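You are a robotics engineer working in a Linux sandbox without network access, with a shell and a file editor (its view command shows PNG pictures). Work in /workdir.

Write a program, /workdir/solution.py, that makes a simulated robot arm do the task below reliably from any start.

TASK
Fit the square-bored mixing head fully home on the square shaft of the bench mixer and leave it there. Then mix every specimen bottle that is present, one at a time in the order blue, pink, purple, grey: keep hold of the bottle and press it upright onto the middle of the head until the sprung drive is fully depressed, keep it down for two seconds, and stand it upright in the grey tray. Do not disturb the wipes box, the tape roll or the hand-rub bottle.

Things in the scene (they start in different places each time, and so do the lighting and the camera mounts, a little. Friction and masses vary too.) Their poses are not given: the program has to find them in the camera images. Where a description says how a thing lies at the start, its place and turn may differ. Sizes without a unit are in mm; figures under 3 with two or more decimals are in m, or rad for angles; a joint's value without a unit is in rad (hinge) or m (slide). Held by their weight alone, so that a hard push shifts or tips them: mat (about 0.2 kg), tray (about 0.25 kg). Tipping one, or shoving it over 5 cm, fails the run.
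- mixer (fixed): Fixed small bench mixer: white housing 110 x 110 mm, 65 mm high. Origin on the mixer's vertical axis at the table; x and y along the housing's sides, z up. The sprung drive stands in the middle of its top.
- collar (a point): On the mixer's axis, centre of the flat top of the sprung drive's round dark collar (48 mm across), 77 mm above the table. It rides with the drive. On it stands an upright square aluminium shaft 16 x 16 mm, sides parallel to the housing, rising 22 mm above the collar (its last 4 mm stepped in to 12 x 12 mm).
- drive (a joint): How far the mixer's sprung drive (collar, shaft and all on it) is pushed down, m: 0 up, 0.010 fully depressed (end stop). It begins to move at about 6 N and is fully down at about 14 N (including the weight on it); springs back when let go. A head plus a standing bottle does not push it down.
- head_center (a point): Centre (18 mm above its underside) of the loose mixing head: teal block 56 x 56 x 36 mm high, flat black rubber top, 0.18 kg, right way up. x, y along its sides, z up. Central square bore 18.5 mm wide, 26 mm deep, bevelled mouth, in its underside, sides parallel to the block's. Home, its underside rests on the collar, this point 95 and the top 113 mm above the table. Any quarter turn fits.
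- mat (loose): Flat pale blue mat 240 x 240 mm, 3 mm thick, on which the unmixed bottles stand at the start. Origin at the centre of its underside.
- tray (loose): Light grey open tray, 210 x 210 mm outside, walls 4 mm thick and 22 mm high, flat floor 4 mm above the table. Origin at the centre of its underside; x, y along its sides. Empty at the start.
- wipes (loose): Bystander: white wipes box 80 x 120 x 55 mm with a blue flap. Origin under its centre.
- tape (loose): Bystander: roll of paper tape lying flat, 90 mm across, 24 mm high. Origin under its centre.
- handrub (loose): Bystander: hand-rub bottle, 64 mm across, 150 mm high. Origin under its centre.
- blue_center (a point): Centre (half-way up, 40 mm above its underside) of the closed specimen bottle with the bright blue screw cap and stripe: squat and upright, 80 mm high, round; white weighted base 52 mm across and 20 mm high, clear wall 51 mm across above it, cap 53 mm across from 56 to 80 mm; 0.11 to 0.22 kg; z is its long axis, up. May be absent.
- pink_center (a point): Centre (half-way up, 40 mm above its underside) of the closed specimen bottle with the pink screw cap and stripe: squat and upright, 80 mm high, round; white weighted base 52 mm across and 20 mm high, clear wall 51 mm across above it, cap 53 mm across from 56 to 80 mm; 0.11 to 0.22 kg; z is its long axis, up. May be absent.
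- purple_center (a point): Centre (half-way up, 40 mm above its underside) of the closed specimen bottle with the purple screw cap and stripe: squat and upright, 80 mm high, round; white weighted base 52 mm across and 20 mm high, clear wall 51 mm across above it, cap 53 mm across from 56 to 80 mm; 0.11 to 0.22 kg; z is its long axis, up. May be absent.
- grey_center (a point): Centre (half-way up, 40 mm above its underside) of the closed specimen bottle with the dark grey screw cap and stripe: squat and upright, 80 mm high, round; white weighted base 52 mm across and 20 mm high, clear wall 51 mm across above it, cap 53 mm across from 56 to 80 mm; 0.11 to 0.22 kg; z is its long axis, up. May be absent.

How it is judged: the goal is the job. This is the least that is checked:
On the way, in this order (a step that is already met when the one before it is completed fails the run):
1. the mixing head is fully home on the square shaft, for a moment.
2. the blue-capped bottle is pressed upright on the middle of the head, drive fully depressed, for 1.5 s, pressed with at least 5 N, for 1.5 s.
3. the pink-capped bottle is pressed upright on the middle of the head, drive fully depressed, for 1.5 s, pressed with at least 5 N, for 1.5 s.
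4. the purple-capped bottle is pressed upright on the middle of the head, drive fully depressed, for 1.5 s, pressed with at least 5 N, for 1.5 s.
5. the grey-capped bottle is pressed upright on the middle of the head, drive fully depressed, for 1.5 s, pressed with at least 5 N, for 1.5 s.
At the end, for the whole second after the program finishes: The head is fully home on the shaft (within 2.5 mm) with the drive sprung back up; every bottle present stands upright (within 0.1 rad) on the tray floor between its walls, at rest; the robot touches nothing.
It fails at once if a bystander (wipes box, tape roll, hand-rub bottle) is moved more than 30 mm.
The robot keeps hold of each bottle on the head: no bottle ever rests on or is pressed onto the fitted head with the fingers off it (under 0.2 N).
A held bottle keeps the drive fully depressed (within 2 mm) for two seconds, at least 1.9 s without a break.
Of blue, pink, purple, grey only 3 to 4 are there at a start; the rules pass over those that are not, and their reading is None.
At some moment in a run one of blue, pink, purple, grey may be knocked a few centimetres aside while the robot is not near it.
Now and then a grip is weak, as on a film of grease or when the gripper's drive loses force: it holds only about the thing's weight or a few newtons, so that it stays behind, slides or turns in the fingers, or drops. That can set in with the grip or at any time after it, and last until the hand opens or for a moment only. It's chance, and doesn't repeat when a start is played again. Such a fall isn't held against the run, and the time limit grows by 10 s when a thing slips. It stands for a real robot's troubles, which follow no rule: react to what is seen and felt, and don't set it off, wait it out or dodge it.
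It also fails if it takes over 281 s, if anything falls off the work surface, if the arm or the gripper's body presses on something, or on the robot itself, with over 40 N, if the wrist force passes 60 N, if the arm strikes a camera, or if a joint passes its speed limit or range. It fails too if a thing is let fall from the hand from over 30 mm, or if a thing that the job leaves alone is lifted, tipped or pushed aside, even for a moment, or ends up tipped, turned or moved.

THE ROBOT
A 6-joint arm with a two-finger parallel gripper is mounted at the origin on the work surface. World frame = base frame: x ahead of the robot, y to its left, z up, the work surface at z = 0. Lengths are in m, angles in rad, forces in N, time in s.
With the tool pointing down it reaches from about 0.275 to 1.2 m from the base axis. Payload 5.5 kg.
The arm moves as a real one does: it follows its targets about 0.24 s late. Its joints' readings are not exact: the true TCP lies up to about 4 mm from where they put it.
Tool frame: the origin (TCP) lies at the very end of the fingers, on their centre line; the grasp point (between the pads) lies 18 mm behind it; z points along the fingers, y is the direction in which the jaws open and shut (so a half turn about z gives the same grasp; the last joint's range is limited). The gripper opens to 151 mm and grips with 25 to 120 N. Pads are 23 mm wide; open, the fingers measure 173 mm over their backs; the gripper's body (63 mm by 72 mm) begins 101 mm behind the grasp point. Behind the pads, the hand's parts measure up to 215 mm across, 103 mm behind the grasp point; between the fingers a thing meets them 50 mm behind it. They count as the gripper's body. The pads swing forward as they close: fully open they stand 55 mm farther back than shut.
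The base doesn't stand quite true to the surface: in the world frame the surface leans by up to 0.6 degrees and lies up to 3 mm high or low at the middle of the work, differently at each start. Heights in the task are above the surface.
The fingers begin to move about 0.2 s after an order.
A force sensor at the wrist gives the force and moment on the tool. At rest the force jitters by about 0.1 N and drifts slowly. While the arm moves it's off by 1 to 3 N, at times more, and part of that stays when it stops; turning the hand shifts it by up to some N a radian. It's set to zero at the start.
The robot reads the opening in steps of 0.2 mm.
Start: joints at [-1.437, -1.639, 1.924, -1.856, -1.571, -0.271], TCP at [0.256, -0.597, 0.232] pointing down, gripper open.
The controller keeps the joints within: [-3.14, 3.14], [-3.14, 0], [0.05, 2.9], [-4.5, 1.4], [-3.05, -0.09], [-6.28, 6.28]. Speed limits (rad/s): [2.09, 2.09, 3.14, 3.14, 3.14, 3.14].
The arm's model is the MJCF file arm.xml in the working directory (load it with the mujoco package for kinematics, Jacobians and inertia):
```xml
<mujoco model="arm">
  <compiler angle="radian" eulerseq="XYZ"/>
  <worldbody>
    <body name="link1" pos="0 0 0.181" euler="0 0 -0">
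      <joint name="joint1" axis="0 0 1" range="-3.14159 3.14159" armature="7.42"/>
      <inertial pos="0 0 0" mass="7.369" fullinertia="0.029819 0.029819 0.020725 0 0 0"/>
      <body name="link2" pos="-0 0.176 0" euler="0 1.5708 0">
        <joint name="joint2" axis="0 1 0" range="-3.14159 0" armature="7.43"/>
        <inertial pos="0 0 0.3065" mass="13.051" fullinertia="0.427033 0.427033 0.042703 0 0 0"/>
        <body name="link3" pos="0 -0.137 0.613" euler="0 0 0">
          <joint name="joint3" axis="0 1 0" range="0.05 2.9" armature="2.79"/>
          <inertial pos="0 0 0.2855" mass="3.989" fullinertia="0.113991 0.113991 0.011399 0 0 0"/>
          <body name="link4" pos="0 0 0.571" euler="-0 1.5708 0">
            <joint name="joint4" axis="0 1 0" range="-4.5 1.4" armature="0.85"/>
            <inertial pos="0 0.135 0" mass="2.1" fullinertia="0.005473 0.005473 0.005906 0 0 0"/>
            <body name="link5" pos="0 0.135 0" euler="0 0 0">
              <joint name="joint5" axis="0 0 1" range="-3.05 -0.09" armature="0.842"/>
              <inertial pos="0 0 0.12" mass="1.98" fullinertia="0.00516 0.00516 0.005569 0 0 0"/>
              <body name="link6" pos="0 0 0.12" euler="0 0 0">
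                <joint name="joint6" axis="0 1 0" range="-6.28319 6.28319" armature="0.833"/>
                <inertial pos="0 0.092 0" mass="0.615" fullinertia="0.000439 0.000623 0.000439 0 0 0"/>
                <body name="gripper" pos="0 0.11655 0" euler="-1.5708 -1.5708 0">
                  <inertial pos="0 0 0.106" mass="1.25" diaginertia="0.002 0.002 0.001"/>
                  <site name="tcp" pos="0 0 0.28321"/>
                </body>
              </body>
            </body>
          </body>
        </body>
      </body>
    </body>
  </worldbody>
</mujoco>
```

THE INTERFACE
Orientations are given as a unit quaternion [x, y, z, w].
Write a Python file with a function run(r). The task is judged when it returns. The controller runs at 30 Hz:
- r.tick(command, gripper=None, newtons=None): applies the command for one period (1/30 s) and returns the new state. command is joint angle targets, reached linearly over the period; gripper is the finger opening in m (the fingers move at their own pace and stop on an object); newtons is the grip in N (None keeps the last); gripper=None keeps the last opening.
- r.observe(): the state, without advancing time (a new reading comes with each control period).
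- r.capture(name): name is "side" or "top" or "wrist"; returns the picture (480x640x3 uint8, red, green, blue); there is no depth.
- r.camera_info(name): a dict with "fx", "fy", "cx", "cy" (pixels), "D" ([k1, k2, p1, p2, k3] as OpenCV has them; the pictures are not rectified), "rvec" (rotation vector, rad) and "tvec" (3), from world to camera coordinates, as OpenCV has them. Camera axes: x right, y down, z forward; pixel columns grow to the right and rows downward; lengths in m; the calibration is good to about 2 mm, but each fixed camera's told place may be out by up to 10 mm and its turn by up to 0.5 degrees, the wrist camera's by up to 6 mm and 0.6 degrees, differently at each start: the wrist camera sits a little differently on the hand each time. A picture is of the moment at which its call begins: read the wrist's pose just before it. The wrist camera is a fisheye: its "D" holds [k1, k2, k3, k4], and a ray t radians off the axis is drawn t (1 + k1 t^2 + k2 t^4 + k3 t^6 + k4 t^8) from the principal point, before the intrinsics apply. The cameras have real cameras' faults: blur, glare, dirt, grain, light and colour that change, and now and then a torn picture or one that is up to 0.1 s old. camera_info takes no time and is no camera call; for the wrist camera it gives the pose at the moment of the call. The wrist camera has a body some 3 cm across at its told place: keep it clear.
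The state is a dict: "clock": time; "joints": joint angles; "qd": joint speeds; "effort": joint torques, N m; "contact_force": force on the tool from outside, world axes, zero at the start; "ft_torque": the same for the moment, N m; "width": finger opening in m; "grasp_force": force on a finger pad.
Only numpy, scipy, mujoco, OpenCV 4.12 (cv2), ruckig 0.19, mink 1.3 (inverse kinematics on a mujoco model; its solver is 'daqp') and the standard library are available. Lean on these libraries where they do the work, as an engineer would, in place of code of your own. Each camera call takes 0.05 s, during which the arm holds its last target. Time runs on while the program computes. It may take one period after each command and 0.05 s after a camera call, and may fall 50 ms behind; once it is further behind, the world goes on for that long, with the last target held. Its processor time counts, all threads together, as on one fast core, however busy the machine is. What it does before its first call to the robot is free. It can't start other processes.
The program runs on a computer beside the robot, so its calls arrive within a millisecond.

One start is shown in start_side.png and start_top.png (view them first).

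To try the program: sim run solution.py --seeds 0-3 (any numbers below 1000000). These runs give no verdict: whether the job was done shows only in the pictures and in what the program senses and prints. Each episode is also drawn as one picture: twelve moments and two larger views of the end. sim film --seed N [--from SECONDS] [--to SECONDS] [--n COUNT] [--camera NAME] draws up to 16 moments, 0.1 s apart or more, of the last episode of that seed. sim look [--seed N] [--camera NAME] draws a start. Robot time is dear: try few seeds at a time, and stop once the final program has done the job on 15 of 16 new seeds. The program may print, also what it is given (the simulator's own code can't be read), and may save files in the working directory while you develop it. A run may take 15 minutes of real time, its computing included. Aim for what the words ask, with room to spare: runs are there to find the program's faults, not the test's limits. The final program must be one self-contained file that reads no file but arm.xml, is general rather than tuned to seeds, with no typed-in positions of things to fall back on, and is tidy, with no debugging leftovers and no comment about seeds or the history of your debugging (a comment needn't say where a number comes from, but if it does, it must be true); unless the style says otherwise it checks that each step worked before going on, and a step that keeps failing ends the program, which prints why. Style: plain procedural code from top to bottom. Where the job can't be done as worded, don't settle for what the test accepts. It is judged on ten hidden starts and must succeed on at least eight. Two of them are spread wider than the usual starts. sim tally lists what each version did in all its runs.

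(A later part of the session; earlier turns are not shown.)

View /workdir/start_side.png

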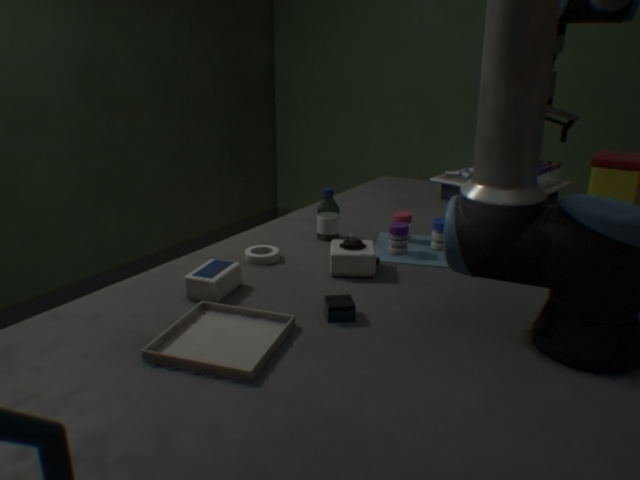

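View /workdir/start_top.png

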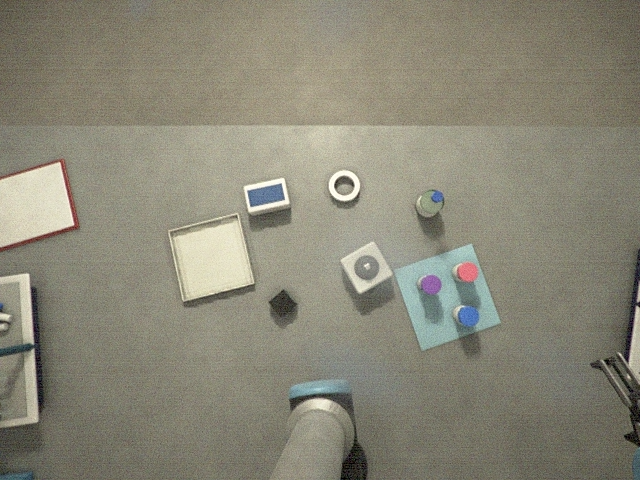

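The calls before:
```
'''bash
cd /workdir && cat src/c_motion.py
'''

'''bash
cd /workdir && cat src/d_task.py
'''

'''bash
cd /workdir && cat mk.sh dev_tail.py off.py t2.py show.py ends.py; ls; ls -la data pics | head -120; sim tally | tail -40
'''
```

```text


# ---------------------------------------------------------------- moving

def orientation(yaw, pitch):
    c, s, cp, sp = math.cos(yaw), math.sin(yaw), math.cos(pitch), math.sin(pitch)
    return np.array([[c, s, 0], [s, -c, 0], [0, 0, -1]]) @ np.array([[cp, 0, sp], [0, 1, 0], [-sp, 0, cp]])


def forward(joints):
    ARM_MODEL.update(np.array(joints, float))
    frame = ARM_MODEL.get_transform_frame_to_world("tcp", "site")
    return frame.translation().copy(), frame.rotation().as_matrix()


def inverse(joints, pose):
    ARM_MODEL.update(joints)
    REACH.set_target(mink.SE3.from_rotation_and_translation(mink.SO3.from_matrix(orientation(*pose[3:])), pose[:3]))
    for _ in range(20):
        if np.abs(REACH.compute_error(ARM_MODEL)).max() < 1e-6:
            break
        ARM_MODEL.integrate_inplace(mink.solve_ik(ARM_MODEL, [REACH], DT, "daqp", limits=JOINT_LIMITS), DT)
    return ARM_MODEL.q.copy()


def tcp(arm):
    return forward(arm["state"]["joints"])[0]


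def step(arm, pose, gripper=None, newtons=None):
    """One control period towards pose. The target leads a little to offset the arm's lag."""
    joints = inverse(arm["joints"], pose)
    arm["state"] = arm["r"].tick(joints + LEAD * (joints - arm["joints"]), gripper, newtons)
    arm["joints"], arm["pose"] = joints, np.array(pose, float)
    weak = arm["held width"] is not None and arm["state"]["grasp_force"] < 0.75 * GRIP
    arm["weak time"] = arm["weak time"] + DT if weak else 0.0


def hold(arm, seconds):
    """Stay put; returns the mean wrist force over the last few periods."""
    forces = []
    for _ in range(max(round(seconds / DT), 1)):
        step(arm, arm["pose"])
        forces.append(arm["state"]["contact_force"])
    return np.mean(forces[-4:], axis=0)


def lost_hold(arm):
    """True once the fingers have closed past the thing they were holding."""
    return arm["held width"] is not None and arm["state"]["width"] < arm["held width"] - 0.005


def weak_grip(arm):
    return arm["weak time"] > 0.2


def halt(arm):
    """Stop at once where the arm is."""
    arm["pose"][:3] = tcp(arm)
    arm["joints"] = inverse(arm["joints"], arm["pose"])
    hold(arm, 0.3)


def top_speed(arm, goal, length):
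    """The speed along a straight move that keeps every joint well under its limit."""
    joints, worst = arm["joints"], 1e-9
    for pose in np.linspace(arm["pose"], goal, 11)[1:]:
        before, joints = joints, inverse(joints, pose)
        worst = max(worst, np.max(np.abs(joints - before) / JOINT_SPEEDS))
    return 0.65 * length / 10 / worst


def move(arm, xy=None, z=None, yaw=None, pitch=None, speed=0.45, mind_grip=False):
    """Straight move. Stops short and returns False if the hand meets something, loses what it holds or,
    with mind_grip, feels its grip weaken."""
    start, start_force, holding = arm["pose"].copy(), arm["state"]["contact_force"], not lost_hold(arm)
    goal = start.copy()
    for index, value in ((slice(2), None if xy is None else xy[:2]), (2, z), (3, yaw), (4, pitch)):
        if value is not None:
            goal[index] = value
    length = max(np.linalg.norm((goal - start) * [1, 1, 1, 0.25, 0.45]), 1e-5)
    direction = (goal - start) / length
    planner, request, output = Ruckig(1, DT), InputParameter(1), OutputParameter(1)
    request.target_position = [length]
    request.max_velocity = [min(speed, top_speed(arm, goal, length))]
    request.max_acceleration, request.max_jerk = [0.8], [4.0]
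    result, braking = Result.Working, False
    while result == Result.Working:
        result = planner.update(request, output)
        output.pass_to_input(request)
        step(arm, start + output.new_position[0] * direction)
        force = arm["state"]["contact_force"]
        blocked = min(-force @ direction[:3], (start_force - force) @ direction[:3]) > 15
        if blocked or (holding and lost_hold(arm)):
            halt(arm)
            return False
        if mind_grip and weak_grip(arm) and not braking:
            request.control_interface, braking = ControlInterface.Velocity, True
    return not braking


def set_fingers(arm, width, newtons=None):
    """Order an opening and wait until the fingers have stopped."""
    step(arm, arm["pose"], width, newtons)
    hold(arm, 0.3)
    for _ in range(20):
        before = arm["state"]["width"]
        hold(arm, 0.1)
        if abs(arm["state"]["width"] - before) < 0.0005:
            break


def pad_setback(width):
    """How far behind the TCP the fingertips stand at an opening."""
    return FINGER_LINK - math.sqrt(FINGER_LINK ** 2 - (width / 2) ** 2)


def comply(arm, tare, sink):
    """One period of sinking at a given speed while yielding to sideways forces. Returns the upward force."""
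    force = arm["state"]["contact_force"] - tare
    sideways = force[:2] - np.clip(force[:2], -2.5, 2.5)
    step(arm, arm["pose"] + DT * np.array([*np.clip(0.0003 * sideways, -0.004, 0.004), -sink, 0, 0]))
    return arm["state"]["contact_force"][2] - tare[2]


def feel_down(arm, tare, force, floor, speed):
    """Sink until the tool is pushed back with force. False if floor is reached or the hold is lost first."""
    upward = arm["state"]["contact_force"][2] - tare[2]
    while upward < force:
        if arm["pose"][2] < floor or lost_hold(arm):
            hold(arm, DT)
            return False
        upward = comply(arm, tare, speed if upward < 2.5 else np.clip(0.0005 * (force - upward), 0.002, speed))
    return True


def bear_on(arm, tare, force, seconds):
    """Hold the upward force at a value for a while. Returns the least force felt."""
    forces = [arm["state"]["contact_force"][2] - tare[2]]
    for _ in range(round(seconds / DT)):
        forces.append(comply(arm, tare, np.clip(0.00012 * (force - forces[-1]), -0.003, 0.003)))
    return min(forces)


# ---------------------------------------------------------------- keeping clear

def obstacle_points(scene, skip=None):
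    """Points on the sides and tops of everything that stands on the bench, but for the bottle named skip."""
    solids = [([*scene["mixer"], HOUSING_SIDE / 2 + 0.004], True, HOUSING_TOP),
              ([*scene["mixer"], HEAD_SIDE / 2], True, HEAD_TOP),
              ([*scene["tray"], TRAY_SIDE / 2], True, TRAY_RIM),
              ([*scene["tape"], 0, 0.05], False, 0.024),
              ([*scene["wipes"], 0, 0.075], False, 0.055),
              ([*scene["wipes"], 0, 0.035], False, 0.055),
              ([*scene["handrub"], 0, HANDRUB_RADIUS + 0.01], False, HANDRUB_TOP)]
    solids += [([*place, 0, CAP_RADIUS], False, MAT_TOP + BOTTLE_HEIGHT)
               for colour, place in scene["bottles"].items() if colour != skip]
    return np.vstack([at_height(outline(np.array(shape), square, 48)[0], z)
                      for shape, square, top in solids for z in np.arange(top, 0, -0.02)])


def clearance(points, pose, width):
    """Least distance from the points to the hand: pads, finger links, body and camera as boxes."""
    local = (points - pose[:3]) @ orientation(*pose[3:])
    local[:, 1] = np.abs(local[:, 1])
    tip, half = -pad_setback(width), width / 2
    boxes = (((-0.012, half, tip - 0.05), (0.012, half + 0.012, tip)),
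             ((-0.02, 0, -0.13), (0.02, half + 0.032, tip - 0.05)),
             ((-0.04, 0, -0.3), (0.04, 0.045, -0.115)),
             ((0, 0, -0.245), (0.115, 0.035, -0.2)))
    return min(np.linalg.norm(local - np.clip(local, low, high), axis=1).min() for low, high in boxes)


def clearest_yaw(arm, points, xy, z, size, yaws, favoured=None):
    """Of the given yaws, one that needs little turning and leaves room for the hand, open round size, at xy, z."""
    def merit(yaw):
        room = clearance(points, np.array([*xy[:2], z, yaw, 0]), size + 0.02)
        skew = 0 if favoured is None else abs(wrap(yaw - favoured, math.pi))
        return min(room, 0.018) - 0.001 * abs(yaw - arm["pose"][3]) - 0.008 * skew
    return max((wrap(yaw, 2 * math.pi) for yaw in yaws), key=merit)


def square_coordinates(square, xy):
    """xy along the sides of a square [x, y, yaw], from its centre."""
    return (xy[..., :2] - square[:2]) @ heading(square[2] + np.array([0, QUARTER])).T


def free_places(scene, points):
    """Places within the work area where a thing can stand flat with room round it."""
    known = np.array([scene[name][:2] for name in ("mat", "tray", "mixer")])
    xs = np.arange(known[:, 0].min() - 0.12, known[:, 0].max() + 0.05, 0.02)
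    ys = np.arange(known[:, 1].min() - 0.08, known[:, 1].max() + 0.08, 0.02)
    places = np.stack(np.meshgrid(xs, ys), -1).reshape(-1, 2)
    off_mat_edge = np.abs(np.abs(square_coordinates(scene["mat"], places)).max(1) - MAT_SIDE / 2) > 0.045
    roomy = cKDTree(points[:, :2]).query(places)[0] > 0.055
    return places[off_mat_edge & roomy & (np.linalg.norm(places, axis=1) > 0.37)]


def carry_height(points, start, end):
    """Height at which the underside of a carried thing, and the hand above it, clear the way."""
    gap = cKDTree(np.linspace(start[:2], end[:2], 60)).query(points[:, :2])[0]
    below_thing, below_hand = points[gap < 0.045, 2], points[gap < 0.09, 2] - 0.04
    return np.concatenate([below_thing, below_hand, [0]]).max() + 0.03
```

```text


# ---------------------------------------------------------------- looking with the wrist camera

def wrist_view(arm):
    hold(arm, 0.4)
    view = take_view(arm["r"], "wrist")
    view["position"] += orientation(*arm["pose"][3:])[:, :2] @ arm["camera error"]
    return view


def camera_stand(arm, xy, back=0.0, yaw=None):
    """TCP place and yaw that put the camera straight over xy, or short of it by back.

    The yaw is the one asked for, unless that takes the hand close to the base or far out to a side.
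    """
    wanted = wrap(arm["pose"][3] if yaw is None else yaw, 2 * math.pi)
    yaws = wrap(wanted + np.arange(24) * math.pi / 12, 2 * math.pi)
    offset = arm["camera offset"] + arm["camera error"] + [back, 0]
    places = np.array([xy[:2] - orientation(angle, 0)[:2, :2] @ offset for angle in yaws])
    outside = np.maximum(0.33 - places[:, 0], 0) + np.maximum(np.abs(places[:, 1]) - 0.55, 0)
    best = np.argmin(np.abs(yaws - wanted) + 100 * outside)
    return places[best], yaws[best]


def rise(arm, z):
    if arm["pose"][2] < z:
        move(arm, z=z)


def look(arm, xy, z=LOOK_HEIGHT, back=0.0, yaw=None):
    place, yaw = camera_stand(arm, xy, back, yaw)
    rise(arm, min(z, LOOK_HEIGHT))
    if not move(arm, place, z, yaw):
        raise RuntimeError("the hand met something on its way")
    return wrist_view(arm)


def measure_mixer(arm, scene):
    """Find the mixer's axis and yaw. Seeing it from all round also gives the camera's mounting error."""
    rows, centres, yaws = [], [], []
    first = -1 if arm["pose"][3] < 0 else 1
    for attempt in range(ATTEMPTS):
        for turn in first * (-1) ** attempt * (np.array([2.1, 0, -2.1]) + 0.3 * attempt):
            view = look(arm, scene["mixer"], back=0.015 * attempt, yaw=turn)
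            plan, grid = plan_view(view, scene["mixer"][:2], 0.09, HOUSING_TOP, 0.002)
            rough = grid[peaks(ring_scores(plan, 0.002), grid)[0]]
            ring, quality = fit_outline(view, [*rough, 0, RING_RADIUS], HOUSING_TOP, False, -1)
            if quality < 0.7 or abs(ring[3] - RING_RADIUS) > 0.003:
                continue
            rows.append(np.hstack([np.eye(2), -orientation(arm["pose"][3], 0)[:2, :2]]))
            centres.append(ring[:2])
            housing, quality = max((fit_outline(view, [*ring[:2], yaw, HOUSING_SIDE / 2], HOUSING_TOP, True, 1)
                                    for yaw in scene["mixer"][2] + np.arange(6) * QUARTER / 6), key=lambda fit: fit[1])
            if quality > 0.5:
                yaws.append(housing[2])
        if len(rows) >= 3 and yaws:
            solution = np.linalg.lstsq(np.vstack(rows), np.hstack(centres))[0]
            if np.abs(np.vstack(rows) @ solution - np.hstack(centres)).max() < 0.001:
                yaw = yaws[0] + np.median(wrap(np.array(yaws) - yaws[0], QUARTER))
                scene["mixer"] = np.append(solution[:2], yaw)
                arm["camera error"] = arm["camera error"] + solution[2:]
                return
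            rows, centres = [], []
    raise RuntimeError("the mixer could not be measured")


def see_head(scene, view, near):
    """[x, y, yaw] of the head and the height it rests at, if it shows the right way up close to near."""
    on_mixer = distance(near, scene["mixer"]) < 0.03
    for base in (COLLAR_TOP, SHAFT_TOP) if on_mixer else (0,):
        z = base + HEAD_HEIGHT
        for rough in head_candidates(view, near[:2], 0.11, z, 0.002, [] if on_mixer else fixtures(scene), 3):
            shape, quality = fit_outline(view, [*rough, HEAD_SIDE / 2], z, True, -1, HEAD_HEIGHT)
            if quality > 0.7 and abs(2 * shape[3] / HEAD_SIDE - 1) < 0.045:
                return shape[:3], base
    return None, 0


def find_head(arm, scene):
    """Look at each likely place from straight above, then a little askew in case of glare."""
    for back in (0, 0.05):
        for near in scene["head guesses"]:
            for _ in range(2):
                view = look(arm, near, back=back)
                near, base = see_head(scene, view, near)
                if near is None:
                    break
                if distance(near, view["position"]) < back + 0.025:
                    note_bottles(scene, view, near, 0.15)
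                    return near, base
    raise RuntimeError("the head is not to be seen the right way up")


def note_bottles(scene, view, centre, half):
    seen = standing_caps(view, centre[:2], half, MAT_TOP, fixtures(scene), scene["bottles"])
    scene["bottles"].update(seen)
    return seen


def list_bottles(arm, scene):
    """Look over the mat; unless all four show, once more from another side."""
    for attempt in range(ATTEMPTS):
        back, turn = (0.1, 1.6) if attempt else (0.05, 0)
        view = look(arm, scene["mat"], SEARCH_HEIGHT, back, arm["pose"][3] + turn)
        note_bottles(scene, view, scene["mat"], 0.2)
        if len(scene["bottles"]) >= (3 if attempt else 4):
            return
    raise RuntimeError("fewer than three bottles are to be seen")


def spot_bottle(arm, scene, colour, near, turn, wide):
    """One look for a bottle: its place, the height it rests at, its yaw if it lies, and how far off the camera is."""
    by_mixer = scene["upset"] and distance(near, scene["mixer"]) < 0.1
    view = look(arm, near, SEARCH_HEIGHT if wide or by_mixer else LOOK_HEIGHT, yaw=arm["pose"][3] + turn)
    on_head = standing_caps(view, scene["mixer"][:2], 0.06, HEAD_TOP, [], {}) if by_mixer else {}
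    standing = note_bottles(scene, view, near, 0.26 if wide else 0.16)
    if colour in on_head and distance(on_head[colour], scene["mixer"]) < 0.035:
        place, base, yaw = on_head[colour], HEAD_TOP, None
    elif colour in standing:
        place, base, yaw = standing[colour], MAT_TOP, None
    else:
        others = fixtures(scene) + [(xy, CAP_RADIUS, BOTTLE_HEIGHT) for xy in standing.values()]
        lying = lying_bottle(view, colour, near[:2], 0.26 if wide else 0.1, others) if scene["upset"] else None
        if lying is None:
            return None
        place, base, yaw = lying[:2], MAT_TOP, lying[2]
    return place, base, yaw, distance(place, view["position"])


def find_bottle(arm, scene, colour):
    """Search for a bottle, first where it last was, and confirm it from straight above."""
    last = scene["bottles"][colour]
    stations = [(last, 0), (last, 2.5)] + [(scene[name], 0) for name in ("mixer", "tray", "mat", "wipes", "handrub")]
    for index, (near, turn) in enumerate(stations):
        found = spot_bottle(arm, scene, colour, near, turn, index > 0)
        if found is not None and found[3] > 0.03:
            good_enough = found[2] is None and found[3] < 0.12
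            found = spot_bottle(arm, scene, colour, found[0], 0, False) or (found if good_enough else None)
        if found is not None:
            return found[:3]
    return None


def in_tray(scene, place):
    return np.abs(square_coordinates(scene["tray"], place)).max() < TRAY_SIDE / 2 - CAP_RADIUS + 0.002


def inspect_tray(scene, view):
    """Update the tray's pose and the bottles in it; returns the colours that stand between its walls."""
    scene["tray"] = fit_tray(view, scene["tray"])
    return {colour for colour, place in note_bottles(scene, view, scene["tray"], 0.15).items() if in_tray(scene, place)}


def slope_patch(view, pixel, rows):
    slope = np.tanh(cv2.Sobel(cv2.GaussianBlur(view["image"], (0, 0), 0.7), -1, 0, 1) / 0.4)
    return cv2.getRectSubPix(slope, (25, rows), tuple(pixel))


def remember_hold(arm):
    """The patch of the wrist picture, and its place, that shows the held bottle's label and the side of its cap."""
    view = wrist_view(arm)
    underside = arm["grip height"] - pad_setback(2 * CAP_RADIUS)
    edge = [CAP_RADIUS, 0, underside - BOTTLE_HEIGHT + CAP_HEIGHT]
    pixel = project(view, tcp(arm) + orientation(*arm["pose"][3:]) @ edge)
    profile = cv2.getRectSubPix(view["image"], (9, 20), tuple(pixel)).mean(1).min(-1)
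    pixel[1] += np.argmax(np.correlate(profile, [1] * 4 + [-1] * 4)) - 2
    return pixel, slope_patch(view, pixel, 25)


def slide_in_hand(arm, remembered):
    """How far the held bottle has clearly slid since remember_hold, else 0. Turning shows as sliding too."""
    pixel, patch = remembered
    match = cv2.matchTemplate(slope_patch(wrist_view(arm), pixel, 45), patch, cv2.TM_CCOEFF_NORMED)[:, 0]
    if match.max() < max(match[10] + 0.15, 0.5):
        return 0.0
    shifts = np.linspace(-10, 10, 201)
    return SLIDE_PER_PIXEL * abs(shifts[np.argmax(CubicSpline(np.arange(-10, 11), match)(shifts))])


# ---------------------------------------------------------------- handling

def tcp_height(arm, base):
    """TCP height at which the held thing's underside is at base."""
    return base + arm["grip height"] - pad_setback(arm["held width"])


def close_on(arm, size):
    """Close lightly, ease off the surface (the pads swing forward) and tighten. True if size is between the pads."""
    arm["held width"] = None
    set_fingers(arm, 0, LIGHT_GRIP)
    step(arm, arm["pose"], 0, GRIP)
    move(arm, z=arm["pose"][2] + 0.001)
    hold(arm, 0.15)
    arm["held width"] = arm["state"]["width"]
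    return size - 0.006 < arm["held width"] < 1.2 * size


def grasp(arm, points, xy, yaw, base, grip_height, size, by_feel=False):
    """Come down round a thing of the given size and close on it; by feel where there is little room."""
    z = base + grip_height - pad_setback(size)
    roomy = clearance(points, np.array([*xy[:2], z, yaw, 0]), size + 0.02) > 0.004
    step(arm, arm["pose"], size + (0.02 if roomy else 0.01), GRIP)
    slow_from = z + 0.055 if roomy else max(z + 0.055, BOTTLE_HEIGHT + 0.015)
    if not (move(arm, xy, yaw=yaw) and move(arm, z=slow_from)):
        return False
    if roomy and not by_feel:
        if not move(arm, z=z, speed=0.08):
            return False
    else:
        feel_down(arm, hold(arm, 0.4), 4, z - 0.006, 0.02)
        halt(arm)
        if arm["pose"][2] > z + 0.018:
            return False
        move(arm, z=arm["pose"][2] + 0.006)
    arm["grip height"] = grip_height
    return close_on(arm, size)


def release(arm):
    """Open the fingers a little and leave straight up."""
    width = arm["state"]["width"] + (0 if arm["held width"] is None else 0.016)
    arm["held width"] = None
    set_fingers(arm, max(width, 2 * CAP_RADIUS + 0.01), GRIP)
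    rise(arm, max(LOOK_HEIGHT, min(arm["pose"][2] + 0.08, SEARCH_HEIGHT)))
    if arm["pose"][4]:
        move(arm, pitch=0, speed=CARRY_SPEED)


def carry(arm, points, xy, yaw, mind_grip=True):
    """Lift the held thing clear of what is in the way and take it over xy. False if that was cut short."""
    z = max(tcp_height(arm, carry_height(points, arm["pose"], xy)), arm["pose"][2])
    return (move(arm, z=z, speed=CARRY_SPEED, mind_grip=mind_grip)
            and move(arm, xy, yaw=yaw, speed=CARRY_SPEED, mind_grip=mind_grip))


def lower_onto(arm, z, slack):
    """Lower the held thing by feel; it should land with the TCP at z, or up to slack higher if it has slid."""
    if not move(arm, z=min(z + 0.015 + slack, arm["pose"][2]), speed=0.15):
        return False
    tare = hold(arm, 0.4)
    landed = feel_down(arm, tare, 3.5, z - 0.015, 0.011)
    halt(arm)
    return (landed or weak_grip(arm)) and not lost_hold(arm)


def set_aside(arm, scene, points, origin, size):
    """Put a badly held thing down at the nearest free place, or where it came from, to be gripped afresh."""
    if arm["held width"] is None or lost_hold(arm):
        return
    place, yaw = arm["pose"][:2], arm["pose"][3]
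    if origin is None or distance(place, origin) > 0.005:
        places = free_places(scene, points)
        place = places[np.argmin(distance(places, arm["pose"]))]
        yaw = clearest_yaw(arm, points, place, tcp_height(arm, 0), size, yaw + np.arange(12) * math.pi / 6)
        if not carry(arm, points, place, yaw, mind_grip=False):
            return
    lower_onto(arm, tcp_height(arm, MAT_TOP), 0.03)


# ---------------------------------------------------------------- the head

def seat_head(arm):
    """Push the held head down the shaft and on to the drive's end stop: 'home', 'stuck' or 'slipped'."""
    end_stop = tcp_height(arm, COLLAR_TOP - DRIVE_TRAVEL)
    move(arm, z=tcp_height(arm, SHAFT_TOP + 0.025), speed=0.15)
    tare = hold(arm, 0.4)
    if not feel_down(arm, tare, PRESS_FORCE - 4, end_stop - 0.009, 0.018):
        return "slipped"
    bear_on(arm, tare, PRESS_FORCE, 0.4)
    short = tcp(arm)[2] - end_stop
    move(arm, z=arm["pose"][2] + DRIVE_TRAVEL, speed=0.04)
    return "home" if short < 0.008 else "stuck"


def head_is_on(arm, scene):
    """True if the head is seen centred on the mixer, square to it and at the height of home."""
    for back, turn in ((0, 0), (0.04, 1.6)):
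        view = look(arm, scene["mixer"], back=back, yaw=arm["pose"][3] + turn)
        shape, quality = fit_outline(view, [*scene["mixer"], HEAD_SIDE / 2], HEAD_TOP, True, -1)
        if (quality > 0.5 and distance(shape, scene["mixer"]) < 0.004
                and abs(shape[2] - scene["mixer"][2]) < 0.2 and abs(2 * shape[3] / HEAD_SIDE - 1) < 0.045):
            return True
    return False


def fit_head(arm, scene):
    for _ in range(ATTEMPTS):
        head, base = find_head(arm, scene)
        points = obstacle_points(scene)
        round_mixer = points[distance(points, scene["mixer"]) > 0.09]
        near_head = round_mixer if base else points
        yaw = clearest_yaw(arm, near_head, head, base + 0.005, HEAD_SIDE, head[2] + QUARTER * np.arange(4))
        outcome = "missed"
        if grasp(arm, near_head, head, yaw, base, HEAD_GRIP_HEIGHT, HEAD_SIDE):
            yaw = clearest_yaw(arm, round_mixer, scene["mixer"], COLLAR_TOP, HEAD_SIDE,
                               scene["mixer"][2] + QUARTER * np.arange(4))
            outcome = seat_head(arm) if carry(arm, points, scene["mixer"], yaw) else "weak grip"
            if outcome in ("stuck", "weak grip"):
                set_aside(arm, scene, points, None if base else head, HEAD_SIDE)
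        outcome = "dropped" if lost_hold(arm) else outcome
        scene["head guesses"] = [arm["pose"][:2].copy(), head, scene["mixer"]]
        release(arm)
        if outcome == "home" and head_is_on(arm, scene):
            print(f"head: home at {arm['state']['clock']:.0f} s")
            return
        print(f"head: not fitted yet ({outcome})")
    raise RuntimeError("the head could not be fitted")


# ---------------------------------------------------------------- the bottles

def press_bottle(arm, tare, floor):
    """Press the held bottle on the head; True once the drive has been felt at its end stop for PRESS_TIME."""
    if not feel_down(arm, tare, 3, floor, 0.018):
        return False
    touch = tcp(arm)[2]
    for _ in range(ATTEMPTS):
        if not feel_down(arm, tare, PRESS_FORCE - 3, floor, 0.018):
            return False
        if bear_on(arm, tare, PRESS_FORCE, PRESS_TIME) > PRESS_FORCE - 6:
            return touch - tcp(arm)[2] > DRIVE_TRAVEL - 0.004
    return False


def note_grip_height(arm, base):
    """The held bottle is known to stand at base: allow for the fingers having slid along it."""
    slid = tcp(arm)[2] - tcp_height(arm, base)
    if abs(slid) > 0.007:
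        arm["grip height"] += slid


def lift_off_head(arm, tare, floor):
    """Take the bottle off the head and see that it comes along. True if it is still held as before."""
    for attempt in range(3):
        remembered = remember_hold(arm)
        if not move(arm, z=tcp_height(arm, HEAD_TOP + 0.025), speed=0.06):
            return False
        slide = slide_in_hand(arm, remembered)
        if slide < 0.018:
            return attempt == 0 and slide < 0.005
        print("the bottle stays behind on the head: " + ("gripping it afresh" if attempt else "holding it lower"))
        move(arm, z=tcp_height(arm, HEAD_TOP + 0.02))
        feel_down(arm, tare, 6, floor, 0.02)
        note_grip_height(arm, HEAD_TOP)
        if attempt:
            set_fingers(arm, 2 * CAP_RADIUS + 0.008)
            close_on(arm, 2 * CAP_RADIUS)
    return False


def mix_bottle(arm, scene, colour):
    """With the bottle over the head: press it and take it off again. True if it is mixed and still well held."""
    floor = tcp_height(arm, HEAD_TOP) - arm["grip height"] + LOW_GRIP_HEIGHT
    if not move(arm, z=tcp_height(arm, HEAD_TOP + 0.016), speed=0.15):
        return False
    tare = hold(arm, 0.3)
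    pressed = press_bottle(arm, tare, floor)
    if pressed:
        scene["mixed"].append(colour)
    if lost_hold(arm):
        return False
    note_grip_height(arm, HEAD_TOP - (DRIVE_TRAVEL if pressed else 0))
    return lift_off_head(arm, tare, floor) and pressed


def free_slot(scene, colour):
    """A place in the tray towards a corner and well away from the other bottles."""
    span = np.linspace(-0.05, 0.05, 9)
    offsets = np.stack(np.meshgrid(span, span), -1).reshape(-1, 2)
    places = scene["tray"][:2] + offsets @ heading(scene["tray"][2] + np.array([0, QUARTER]))
    room = np.min([np.full(len(places), 0.09)]
                  + [distance(places, other) for name, other in scene["bottles"].items() if name != colour], axis=0)
    return places[np.argmax(room + 0.1 * np.linalg.norm(offsets, axis=1) + 0.001 * distance(places, scene["mixer"]))]


def stand_in_tray(arm, scene, colour):
    """Carry the held bottle to the tray and set it down at a place that is seen to be free."""
    remembered = remember_hold(arm)
    rise(arm, tcp_height(arm, HEAD_TOP + 0.025))
    if not carry(arm, obstacle_points(scene, colour), *camera_stand(arm, scene["tray"], 0.03)):
        return False
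    inspect_tray(scene, wrist_view(arm))
    slot, points = free_slot(scene, colour), obstacle_points(scene, colour)
    z = tcp_height(arm, TRAY_FLOOR)
    yaw = clearest_yaw(arm, points, slot, z, 2 * CAP_RADIUS, np.arange(24) * math.pi / 12)
    if not carry(arm, points, slot, yaw, mind_grip=False):
        return False
    return lower_onto(arm, z, 0.03 if slide_in_hand(arm, remembered) > 0.003 or weak_grip(arm) else 0)


def across_mat_edge(scene, place):
    """For a bottle that may be tilted on the mat's edge, the yaw at which the jaws square it up."""
    reach = np.abs(square_coordinates(scene["mat"], place))
    if MAT_SIDE / 2 - 0.015 < reach.max() < MAT_SIDE / 2 + 0.04:
        return scene["mat"][2] + QUARTER * (1 + np.argmax(reach))
    return None


def handle_bottle(arm, scene, colour, points, place, base):
    """Take an upright bottle, mix it unless that is done, and stand it in the tray. Returns what came of it."""
    size, turns = 2 * CAP_RADIUS, np.arange(36) * math.pi / 18
    yaw = clearest_yaw(arm, points, place, base + BOTTLE_GRIP_HEIGHT, size, turns, across_mat_edge(scene, place))
    if not grasp(arm, points, place, yaw, base, BOTTLE_GRIP_HEIGHT, size):
        return "missed"
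    remembered = remember_hold(arm)
    if not move(arm, z=arm["pose"][2] + 0.015, mind_grip=True) or slide_in_hand(arm, remembered) > 0.005:
        return "slipped on lifting"
    if colour not in scene["mixed"]:
        round_mixer = points[distance(points, scene["mixer"]) > 0.09]
        yaw = clearest_yaw(arm, round_mixer, scene["mixer"], HEAD_TOP, size, yaw + turns)
        if not carry(arm, points, scene["mixer"], yaw) or slide_in_hand(arm, remembered) > 0.005:
            return "slipped on the way to the mixer"
        if not mix_bottle(arm, scene, colour):
            return "slipped on the head"
    return "placed" if stand_in_tray(arm, scene, colour) else "slipped on the way to the tray"


def leaning_pose(xy, z, yaw, pitch):
    """The pose that puts the grasp point of the hand, closed on a bottle, at xy, z."""
    reach = PAD_CENTRE + pad_setback(2 * CAP_RADIUS)
    return np.array([*(np.append(xy, z) + reach * orientation(yaw, pitch)[:, 2]), yaw, pitch])


def move_leaning(arm, xy, z, yaw, pitch):
    pose = leaning_pose(xy, z, yaw, pitch)
    return move(arm, pose[:2], pose[2], yaw, pitch, CARRY_SPEED)


def place_to_lean(arm, scene, points):
    """A free place, and a yaw across the arm's reach, where the hand has room to lean either way."""
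    places = free_places(scene, points)
    for place in places[np.argsort(np.abs(places[:, 1]) + 0.5 * distance(places, arm["pose"]))]:
        yaws = math.atan2(place[1], place[0]) + np.array([QUARTER, -QUARTER])
        for yaw in sorted(yaws, key=lambda angle: abs(angle - arm["pose"][3])):
            poses = [leaning_pose(place, z, yaw, pitch) for z, pitch in ((0.03, 0), (0.03, LEAN), (0.045, -LEAN))]
            if np.linalg.norm(place) > 0.4 and all(clearance(points, pose, 0.075) > 0.012 for pose in poses):
                return place, yaw
    raise RuntimeError("there is no room to stand a fallen bottle up")


def stand_up(arm, scene, points, place, cap_yaw):
    """Lay a fallen bottle where there is room, grip it again with the hand leaning over its cap and
    swing the hand through a quarter turn. One that is hemmed in is first taken out by its ends."""
    size, yaw = 2 * CAP_RADIUS, wrap(cap_yaw + math.pi, 2 * math.pi)
    tall = points[points[:, 2] > TRAY_RIM]
    if clearance(tall, np.array([*place, 0.01, yaw, 0]), size + 0.01) < 0.001:
        yaw = wrap(cap_yaw + QUARTER, math.pi)
        if grasp(arm, points, place, yaw, MAT_TOP, LOW_GRIP_HEIGHT, BOTTLE_HEIGHT + 0.004, by_feel=True):
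            set_aside(arm, scene, points, None, BOTTLE_HEIGHT)
        return
    if grasp(arm, points, place, yaw, MAT_TOP, LOW_GRIP_HEIGHT - 0.002, size, by_feel=True):
        place, yaw = place_to_lean(arm, scene, points)
        if carry(arm, points, place, yaw, mind_grip=False) and lower_onto(arm, tcp_height(arm, MAT_TOP), 0.005):
            arm["held width"] = None
            set_fingers(arm, size + 0.008)
            if (move_leaning(arm, place, 0.034, yaw, LEAN) and close_on(arm, size)
                    and move_leaning(arm, place, 0.075, yaw, LEAN) and move_leaning(arm, place, 0.075, yaw, -LEAN)):
                lower_onto(arm, leaning_pose(place, MAT_TOP + BOTTLE_HEIGHT / 2, yaw, -LEAN)[2], 0.005)


def check_tray(arm, scene):
    """See which of the placed bottles stand in the tray; from a second side if one does not show."""
    seen = set()
    for turn in (0, 1.6):
        seen |= inspect_tray(scene, look(arm, scene["tray"], 0.2, 0.03, arm["pose"][3] + turn))
        if seen >= scene["placed"]:
            break
    scene["stored"] = seen & scene["placed"]
    scene["upset"] |= scene["stored"] != scene["placed"]


def waiting(scene):
    return [colour for colour in ORDER if colour in scene["bottles"] and colour not in scene["stored"]]


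def work_on_bottle(arm, scene, colour):
    """One try at bringing a bottle nearer to being mixed and standing in the tray."""
    found = find_bottle(arm, scene, colour)
    if found is None:
        if len(scene["bottles"]) < 4 or colour in scene["confirmed"]:
            raise RuntimeError(f"the {colour} bottle is not to be found")
        del scene["bottles"][colour]
        return "not there on a close look"
    place, base, cap_yaw = found
    scene["confirmed"].add(colour)
    if waiting(scene)[0] != colour:
        return "waits for a bottle that has only now shown"
    if colour in scene["placed"] and cap_yaw is None and in_tray(scene, place):
        scene["stored"].add(colour)
        return "stands in the tray"
    scene["placed"].discard(colour)
    points = obstacle_points(scene, colour)
    if cap_yaw is None:
        outcome = handle_bottle(arm, scene, colour, points, place, base)
        if outcome.startswith("slipped"):
            set_aside(arm, scene, points, place if base == MAT_TOP else None, 2 * CAP_RADIUS)
    else:
        stand_up(arm, scene, points, place, cap_yaw)
        outcome = "found on its side"
    if lost_hold(arm):
        outcome += ", fell from the hand"
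    scene["bottles"][colour] = arm["pose"][:2].copy()
    release(arm)
    if outcome != "placed":
        scene["upset"] = True
        return outcome
    scene["placed"].add(colour)
    check_tray(arm, scene)
    return "mixed, stands in the tray" if colour in scene["stored"] else "not seen in the tray"


def mix_bottles(arm, scene):
    tries = dict.fromkeys(ORDER, 0)
    while waiting(scene):
        colour = waiting(scene)[0]
        tries[colour] += 1
        if tries[colour] > 2 * ATTEMPTS:
            raise RuntimeError(f"the {colour} bottle could not be mixed and stood in the tray")
        outcome = work_on_bottle(arm, scene, colour)
        print(f"{colour}: {outcome} at {arm['state']['clock']:.0f} s")


def run(r):
    state = r.observe()
    position, rotation = forward(state["joints"])
    camera = camera_position(r.camera_info("wrist"))
    arm = {"r": r, "state": state, "joints": np.array(state["joints"]),
           "pose": np.array([*position, math.atan2(rotation[1, 0], rotation[0, 0]), 0]),
           "held width": None, "grip height": 0.0, "weak time": 0.0,
           "camera offset": (rotation.T @ (camera - position))[:2], "camera error": np.zeros(2)}
    try:
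        scene = survey(take_view(r, "top", 7))
        # bottles: last known places. confirmed: seen close up. placed: set down in the tray by the hand.
        # stored: then seen standing there. upset: something went wrong, so a bottle may have fallen.
        scene.update(bottles={}, confirmed=set(), mixed=[], placed=set(), stored=set(), upset=False)
        list_bottles(arm, scene)
        measure_mixer(arm, scene)
        fit_head(arm, scene)
        mix_bottles(arm, scene)
        print("done:", ", ".join(scene["mixed"]))
    except RuntimeError as reason:
        print("stopped:", reason)
    hold(arm, 0.3)
```

```text
cat src/[a-e]_*.py > solution.py; cat solution.py dev_tail.py > dev.py


# ---- development recorder (not part of the solution)
import pickle, time, sys, traceback
np.set_printoptions(suppress=True, precision=4, linewidth=200)
_run, _step, _take = run, step, take_view
REC = dict(log=[], views=[])
HOOK = [None]
def step(arm, pose, gripper=None, newtons=None):
    if HOOK[0]: gripper, newtons = HOOK[0](arm, gripper, newtons)
    _step(arm, pose, gripper, newtons); s = arm["state"]
    REC['log'].append([s['clock'], *arm['pose'], *tcp(arm), *s['contact_force'], s['width'], s['grasp_force']])
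def take_view(r, camera, frames=3):
    info = r.camera_info(camera); ims = [r.capture(camera) for _ in range(frames)]; it = iter(ims)
    class F:
        def camera_info(s, n): return info
        def capture(s, n): return next(it)
    f = sys._getframe(1); tag = []
    while f and len(tag) < 4: tag.append(f.f_code.co_name); f = f.f_back
    REC['views'].append(('<'.join(tag), r.observe()['clock'], camera, info, ims))
    return _take(F(), camera, frames)
def run(r):
    try: _run(r)
    except Exception: print(traceback.format_exc())
    REC['views'] = [(*v[:4], cv2.imencode('.jpg', np.sort(v[4], 0)[len(v[4]) // 2], [1, 97])[1]) for v in REC['views']]
    REC['log'] = np.array(REC['log']); name = 'data/r_%d.pkl' % (time.time() * 1000 % 1e8)
    pickle.dump(REC, open(name, 'wb')); print(name)
NOTES=[]
def _trace(name, fmt):
    f = globals()[name]
    def g(*a, **k):
        out = f(*a, **k); NOTES.append(fmt(a, out)); return out
    globals()[name] = g
_trace('slide_in_hand', lambda a, o: 's%.1f' % (o * 1e3))
_trace('press_bottle', lambda a, o: 'P%.1f' % ((tcp_height(a[0], HEAD_TOP) - tcp(a[0])[2]) * 1e3))
_trace('seat_head', lambda a, o: 'H%.1f' % ((tcp_height(a[0], COLLAR_TOP) - tcp(a[0])[2]) * 1e3))
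_trace('look', lambda a, o: 'L')
_run2 = run
def run(r):
    _run2(r); print(' '.join(NOTES)); L = REC['log']
    low = (L[:, 13] < 20) & (L[:, 12] < .057) & (L[:, 12] > .045) & (L[:, 13] > 0)
    for i in np.flatnonzero(np.diff(low.astype(int)) == 1):
        j = i + 1
        while j < len(L) - 1 and low[j]: j += 1
        if j - i > 2 or L[i, 13] > 50 and L[j, 13] > 40: print('weak %.1f-%.1f force %.1f' % (L[i, 0], L[j, 0], np.median(L[i + 1:j, 13])))
import pickle,glob,time
import os
def load(parts='ab'):
    g={}
    for f in sorted(glob.glob('src/[%s]_*.py'%parts)): exec(compile(open(f).read(),f,'exec'),g)
    return g
class Fake:
    def __init__(s,info,ims): s.i=info; s.ims=list(ims); s.k=0
    def camera_info(s,n): return s.i
    def capture(s,n): s.k+=1; return s.ims[s.k%len(s.ims)]
from off import *
globals().update(load())
d=pickle.load(open(sorted(glob.glob('data/start*'))[0],'rb'))
out=[]
for fn in ['start_top.png']+[f'pics/look_{i}.png' for i in range(1,38) if i!=7]:
    im=cv2.imread(fn); v=take_view(Fake(d['info']['top'],[cv2.GaussianBlur(im[...,::-1],(0,0),0.7)]),'top',1)
    r=survey(v); r['head']=r['head guesses'][0]
    for k,(sd,z) in dict(mat=(.24,0),tray=(.21,.02),mixer=(.11,.065),head=(.056,.036)).items():
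        P=at_height(r[k][:2]+sd/2**.5*heading(r[k][2]+np.pi/4+np.arange(4)*np.pi/2),z)
        cv2.polylines(im,[project(v,P).round().astype(np.int32)],True,(0,0,255))
    for k,z,c in [('tape',.024,(0,255,0)),('wipes',.055,(0,255,255)),('handrub',.15,(255,0,255))]:
        cv2.circle(im,tuple(project(v,np.append(r[k],z)).astype(int).tolist()),10,c,2)
    out.append(cv2.resize(im[100:400,100:540],None,fx=.7,fy=.7,interpolation=cv2.INTER_AREA))
cv2.imwrite('m1.png',np.vstack([np.hstack(out[i:i+6]) for i in range(0,36,6)]))
import pickle,sys,cv2,numpy as np
R=pickle.load(open(f'data/r_{sys.argv[1]}.pkl','rb')); t0,t1=float(sys.argv[2]),float(sys.argv[3]); pat=sys.argv[4] if len(sys.argv)>4 else ''
T=[]
for tag,t,cam,info,j in R['views']:
    if t0<=t<=t1 and pat in tag:
        im=cv2.imdecode(j,1)[:360,:,::-1].copy(); cv2.putText(im,'%.1f %s'%(t,tag.replace('wrist_view<','')),(4,14),0,.5,(0,0,255)); T.append(im)
T+=[T[0]*0]*(-len(T)%3); cv2.imwrite('a.png',np.vstack([np.hstack(T[i:i+3]) for i in range(0,len(T),3)]))
import sys,glob,cv2,numpy as np,os
T=[]
for s in sys.argv[1:]:
    im=cv2.imread(max(glob.glob(f'pics/film_*_{s}.png'),key=os.path.getmtime))[675:]; im=np.hstack([im[:300,100:500],im[90:390,680:1140]]); cv2.putText(im,s,(4,290),0,.8,(0,255,255),2); T.append(im)
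T+=[T[0]*0]*(len(T)%2); cv2.imwrite('e.png',np.vstack([np.hstack(T[i:i+2]) for i in range(0,len(T),2)]))
a.png
arm.xml
b.png
c.png
caps.pkl
data
dev.py
dev_tail.py
devi.py
e.png
ends.py
inj1.py
inj2.py
m1.png
m2.png
mk.sh
mot.py
off.py
old_sol.py
p1.py
p2.py
p3.py
p4.py
p5.py
pics
plot.py
probe0.py
probe1.py
probe2.py
probe3.py
probe4.py
probe5.py
show.py
solution.py
src
start_side.png
start_top.png
t1.py
t10.py
t2.py
t3.py
t4.py
t5.py
t6.py
t7.py
t8.py
t9.py
vis.py
w0.png
w1.png
w2.png
data:
total 187284
drwxr-xr-x 2 agent agent     4096 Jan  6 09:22 .
drwxr-xr-x 5 agent agent     4096 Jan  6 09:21 ..
-rw-r--r-- 1 agent agent 29005454 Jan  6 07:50 p1_1799221846108.pkl
-rw-r--r-- 1 agent agent 28998938 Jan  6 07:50 p1_1799221850129.pkl
-rw-r--r-- 1 agent agent 28988621 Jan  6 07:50 p1_1799221851070.pkl
-rw-r--r-- 1 agent agent  6075960 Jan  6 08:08 r_22932597.pkl
-rw-r--r-- 1 agent agent  5789068 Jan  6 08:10 r_23008879.pkl
-rw-r--r-- 1 agent agent  2320785 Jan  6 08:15 r_23336064.pkl
-rw-r--r-- 1 agent agent  3933797 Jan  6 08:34 r_24499059.pkl
-rw-r--r-- 1 agent agent  6037188 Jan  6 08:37 r_24625763.pkl
-rw-r--r-- 1 agent agent  4980785 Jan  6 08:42 r_24960866.pkl
-rw-r--r-- 1 agent agent  3985464 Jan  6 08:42 r_24968578.pkl
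-rw-r--r-- 1 agent agent  4471886 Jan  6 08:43 r_24992843.pkl
-rw-r--r-- 1 agent agent  5199069 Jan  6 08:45 r_25103568.pkl
-rw-r--r-- 1 agent agent  5027912 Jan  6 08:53 r_25600240.pkl
-rw-r--r-- 1 agent agent  4780627 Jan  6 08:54 r_25647037.pkl
-rw-r--r-- 1 agent agent  6015012 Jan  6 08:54 r_25652356.pkl
-rw-r--r-- 1 agent agent  6369200 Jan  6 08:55 r_25708297.pkl
-rw-r--r-- 1 agent agent  4048301 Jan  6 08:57 r_25839001.pkl
-rw-r--r-- 1 agent agent  5334582 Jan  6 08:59 r_25975728.pkl
-rw-r--r-- 1 agent agent  1420267 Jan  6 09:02 r_26137633.pkl
-rw-r--r-- 1 agent agent  5376836 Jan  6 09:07 r_26471936.pkl
-rw-r--r-- 1 agent agent   488936 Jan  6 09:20 r_27258591.pkl
-rw-r--r-- 1 agent agent   634827 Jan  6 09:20 r_27258917.pkl
-rw-r--r-- 1 agent agent   646549 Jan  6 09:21 r_27261396.pkl
-rw-r--r-- 1 agent agent   473605 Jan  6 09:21 r_27261609.pkl
-rw-r--r-- 1 agent agent  1034192 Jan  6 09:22 r_27359338.pkl
-rw-r--r-- 1 agent agent 10139506 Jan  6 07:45 start_1799221539971.pkl
-rw-r--r-- 1 agent agent 10139506 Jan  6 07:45 start_1799221540389.pkl

pics:
total 77420
drwxr-xr-x 2 agent agent    4096 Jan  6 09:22 .
drwxr-xr-x 5 agent agent    4096 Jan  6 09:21 ..
-rw-r--r-- 1 agent agent 1565601 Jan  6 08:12 film_10_1.png
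-rw-r--r-- 1 agent agent 1644345 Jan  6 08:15 film_11_1.png
-rw-r--r-- 1 agent agent 1775976 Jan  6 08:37 film_13_13.png
-rw-r--r-- 1 agent agent 1777210 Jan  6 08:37 film_13_7.png
-rw-r--r-- 1 agent agent 1728405 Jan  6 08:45 film_17_100.png
-rw-r--r-- 1 agent agent 1790289 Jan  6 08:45 film_17_101.png
-rw-r--r-- 1 agent agent 1727581 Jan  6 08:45 film_17_102.png
-rw-r--r-- 1 agent agent 1758128 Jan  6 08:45 film_17_103.png
-rw-r--r-- 1 agent agent 1803634 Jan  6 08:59 film_23_104.png
-rw-r--r-- 1 agent agent 1774414 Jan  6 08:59 film_23_105.png
-rw-r--r-- 1 agent agent 1726337 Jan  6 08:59 film_23_106.png
-rw-r--r-- 1 agent agent 1789695 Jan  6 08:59 film_23_107.png
-rw-r--r-- 1 agent agent 1771573 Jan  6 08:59 film_23_108.png
-rw-r--r-- 1 agent agent 1804017 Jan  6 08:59 film_23_109.png
-rw-r--r-- 1 agent agent 1761591 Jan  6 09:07 film_25_2.png
-rw-r--r-- 1 agent agent 1763872 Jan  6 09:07 film_25_4.png
-rw-r--r-- 1 agent agent 1770751 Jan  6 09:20 film_33_5000.png
-rw-r--r-- 1 agent agent 1755931 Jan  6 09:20 film_33_5001.png
-rw-r--r-- 1 agent agent 1767760 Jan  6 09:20 film_33_5002.png
-rw-r--r-- 1 agent agent 1791011 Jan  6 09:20 film_33_5003.png
-rw-r--r-- 1 agent agent 1581803 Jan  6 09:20 film_33_5004.png
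-rw-r--r-- 1 agent agent 1780280 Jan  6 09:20 film_33_5005.png
-rw-r--r-- 1 agent agent 1757825 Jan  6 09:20 film_33_5006.png
-rw-r--r-- 1 agent agent 1508644 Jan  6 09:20 film_33_5007.png
-rw-r--r-- 1 agent agent 1573953 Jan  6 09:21 film_37_5001.png
-rw-r--r-- 1 agent agent 1616826 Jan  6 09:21 film_37_5004.png
-rw-r--r-- 1 agent agent 1614339 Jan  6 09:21 film_37_5006.png
-rw-r--r-- 1 agent agent 1555617 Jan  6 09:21 film_37_5007.png
-rw-r--r-- 1 agent agent 1582632 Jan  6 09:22 film_38_5007.png
-rw-r--r-- 1 agent agent 1517566 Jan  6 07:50 film_5_1.png
-rw-r--r-- 1 agent agent 1690723 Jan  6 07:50 film_5_11.png
-rw-r--r-- 1 agent agent 1614492 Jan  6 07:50 film_5_9.png
-rw-r--r-- 1 agent agent 1788639 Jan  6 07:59 film_7_11.png
-rw-r--r-- 1 agent agent 1823242 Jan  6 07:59 film_7_3.png
-rw-r--r-- 1 agent agent 1764432 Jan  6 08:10 film_9_11.png
-rw-r--r-- 1 agent agent 1769285 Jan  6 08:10 film_9_22.png
-rw-r--r-- 1 agent agent  336932 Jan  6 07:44 look_1.png
-rw-r--r-- 1 agent agent  680755 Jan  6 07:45 look_10.png
-rw-r--r-- 1 agent agent  381325 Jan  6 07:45 look_11.png
-rw-r--r-- 1 agent agent  338808 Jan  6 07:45 look_12.png
-rw-r--r-- 1 agent agent  381133 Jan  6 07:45 look_13.png
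-rw-r--r-- 1 agent agent  563415 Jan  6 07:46 look_14.png
-rw-r--r-- 1 agent agent  382445 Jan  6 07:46 look_15.png
-rw-r--r-- 1 agent agent  357848 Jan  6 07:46 look_16.png
-rw-r--r-- 1 agent agent  562805 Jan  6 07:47 look_17.png
-rw-r--r-- 1 agent agent  325428 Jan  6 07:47 look_18.png
-rw-r--r-- 1 agent agent  388485 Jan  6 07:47 look_19.png
-rw-r--r-- 1 agent agent  566328 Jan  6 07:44 look_2.png
-rw-r--r-- 1 agent agent  324358 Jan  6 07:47 look_20.png
-rw-r--r-- 1 agent agent  379560 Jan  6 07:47 look_21.png
-rw-r--r-- 1 agent agent  334930 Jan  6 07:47 look_22.png
-rw-r--r-- 1 agent agent  323691 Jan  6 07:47 look_23.png
-rw-r--r-- 1 agent agent  327745 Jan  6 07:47 look_24.png
-rw-r--r-- 1 agent agent  330233 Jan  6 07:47 look_25.png
-rw-r--r-- 1 agent agent  504848 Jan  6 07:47 look_26.png
-rw-r--r-- 1 agent agent  330773 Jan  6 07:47 look_27.png
-rw-r--r-- 1 agent agent  333169 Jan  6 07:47 look_28.png
-rw-r--r-- 1 agent agent  341745 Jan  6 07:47 look_29.png
-rw-r--r-- 1 agent agent  372007 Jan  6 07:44 look_3.png
-rw-r--r-- 1 agent agent  325791 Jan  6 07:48 look_30.png
-rw-r--r-- 1 agent agent  361792 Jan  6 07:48 look_31.png
-rw-r--r-- 1 agent agent  625686 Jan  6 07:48 look_32.png
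-rw-r--r-- 1 agent agent  329608 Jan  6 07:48 look_33.png
-rw-r--r-- 1 agent agent  327056 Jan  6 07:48 look_34.png
-rw-r--r-- 1 agent agent  330124 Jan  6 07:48 look_35.png
-rw-r--r-- 1 agent agent  370387 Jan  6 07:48 look_36.png
-rw-r--r-- 1 agent agent  346035 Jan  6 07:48 look_37.png
-rw-r--r-- 1 agent agent  330698 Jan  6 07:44 look_4.png
-rw-r--r-- 1 agent agent  326903 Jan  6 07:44 look_5.png
-rw-r--r-- 1 agent agent  589928 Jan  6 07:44 look_6.png
-rw-r--r-- 1 agent agent  518015 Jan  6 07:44 look_7.png
-rw-r--r-- 1 agent agent  323518 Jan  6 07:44 look_8.png
-rw-r--r-- 1 agent agent  349424 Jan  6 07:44 look_9.png
-rw-r--r-- 1 agent agent  680431 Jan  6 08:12 part_0_1.png
-rw-r--r-- 1 agent agent  973098 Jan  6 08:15 part_1_1.png
-rw-r--r-- 1 agent agent 1237823 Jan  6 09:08 part_2_4.png
versions 1-1: 2 runs
version 2, probe1.py: 3 runs, on seeds 1,9,11; peak wrist force 1 N, highest fall 0 mm, largest shift of a thing to be left alone 0 mm
version 3, probe2.py: 2 runs, on seeds 3,11; peak wrist force 34 N, highest fall 0 mm, largest shift of a thing to be left alone 0 mm
version 4, dev.py: 2 runs, on seeds 11,22; peak wrist force 29 N, highest fall 0 mm, largest shift of a thing to be left alone 0 mm
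version 5, probe3.py: 1 runs, on seeds 1; peak wrist force 61 N, highest fall 0 mm, largest shift of a thing to be left alone 0 mm
version 6, probe3.py: 1 runs, on seeds 1; peak wrist force 11 N, highest fall 111 mm, largest shift of a thing to be left alone 0 mm
version 7, devi.py: 2 runs, on seeds 7,13; peak wrist force 34 N, highest fall 112 mm, largest shift of a thing to be left alone 4 mm
version 8, dev.py: 4 runs, on seeds 100-103; peak wrist force 26 N, highest fall 0 mm, largest shift of a thing to be left alone 0 mm
version 9, dev.py: 6 runs, on seeds 104-109; peak wrist force 27 N, highest fall 0 mm, largest shift of a thing to be left alone 0 mm
version 10, devi.py: 2 runs, on seeds 2,4; peak wrist force 33 N, highest fall 76 mm, largest shift of a thing to be left alone 0 mm
version 11, solution.py as it stands: 8 runs, on seeds 5000-5007; peak wrist force 24 N, highest fall 0 mm, largest shift of a thing to be left alone 0 mm
version 12, probe4.py: 4 runs, on seeds 5001,5004,5006-5007; peak wrist force 2 N, highest fall 0 mm, largest shift of a thing to be left alone 0 mm
version 13, probe5.py: 1 runs, on seeds 5007; peak wrist force 2 N, highest fall 0 mm, largest shift of a thing to be left alone 0 mm
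```

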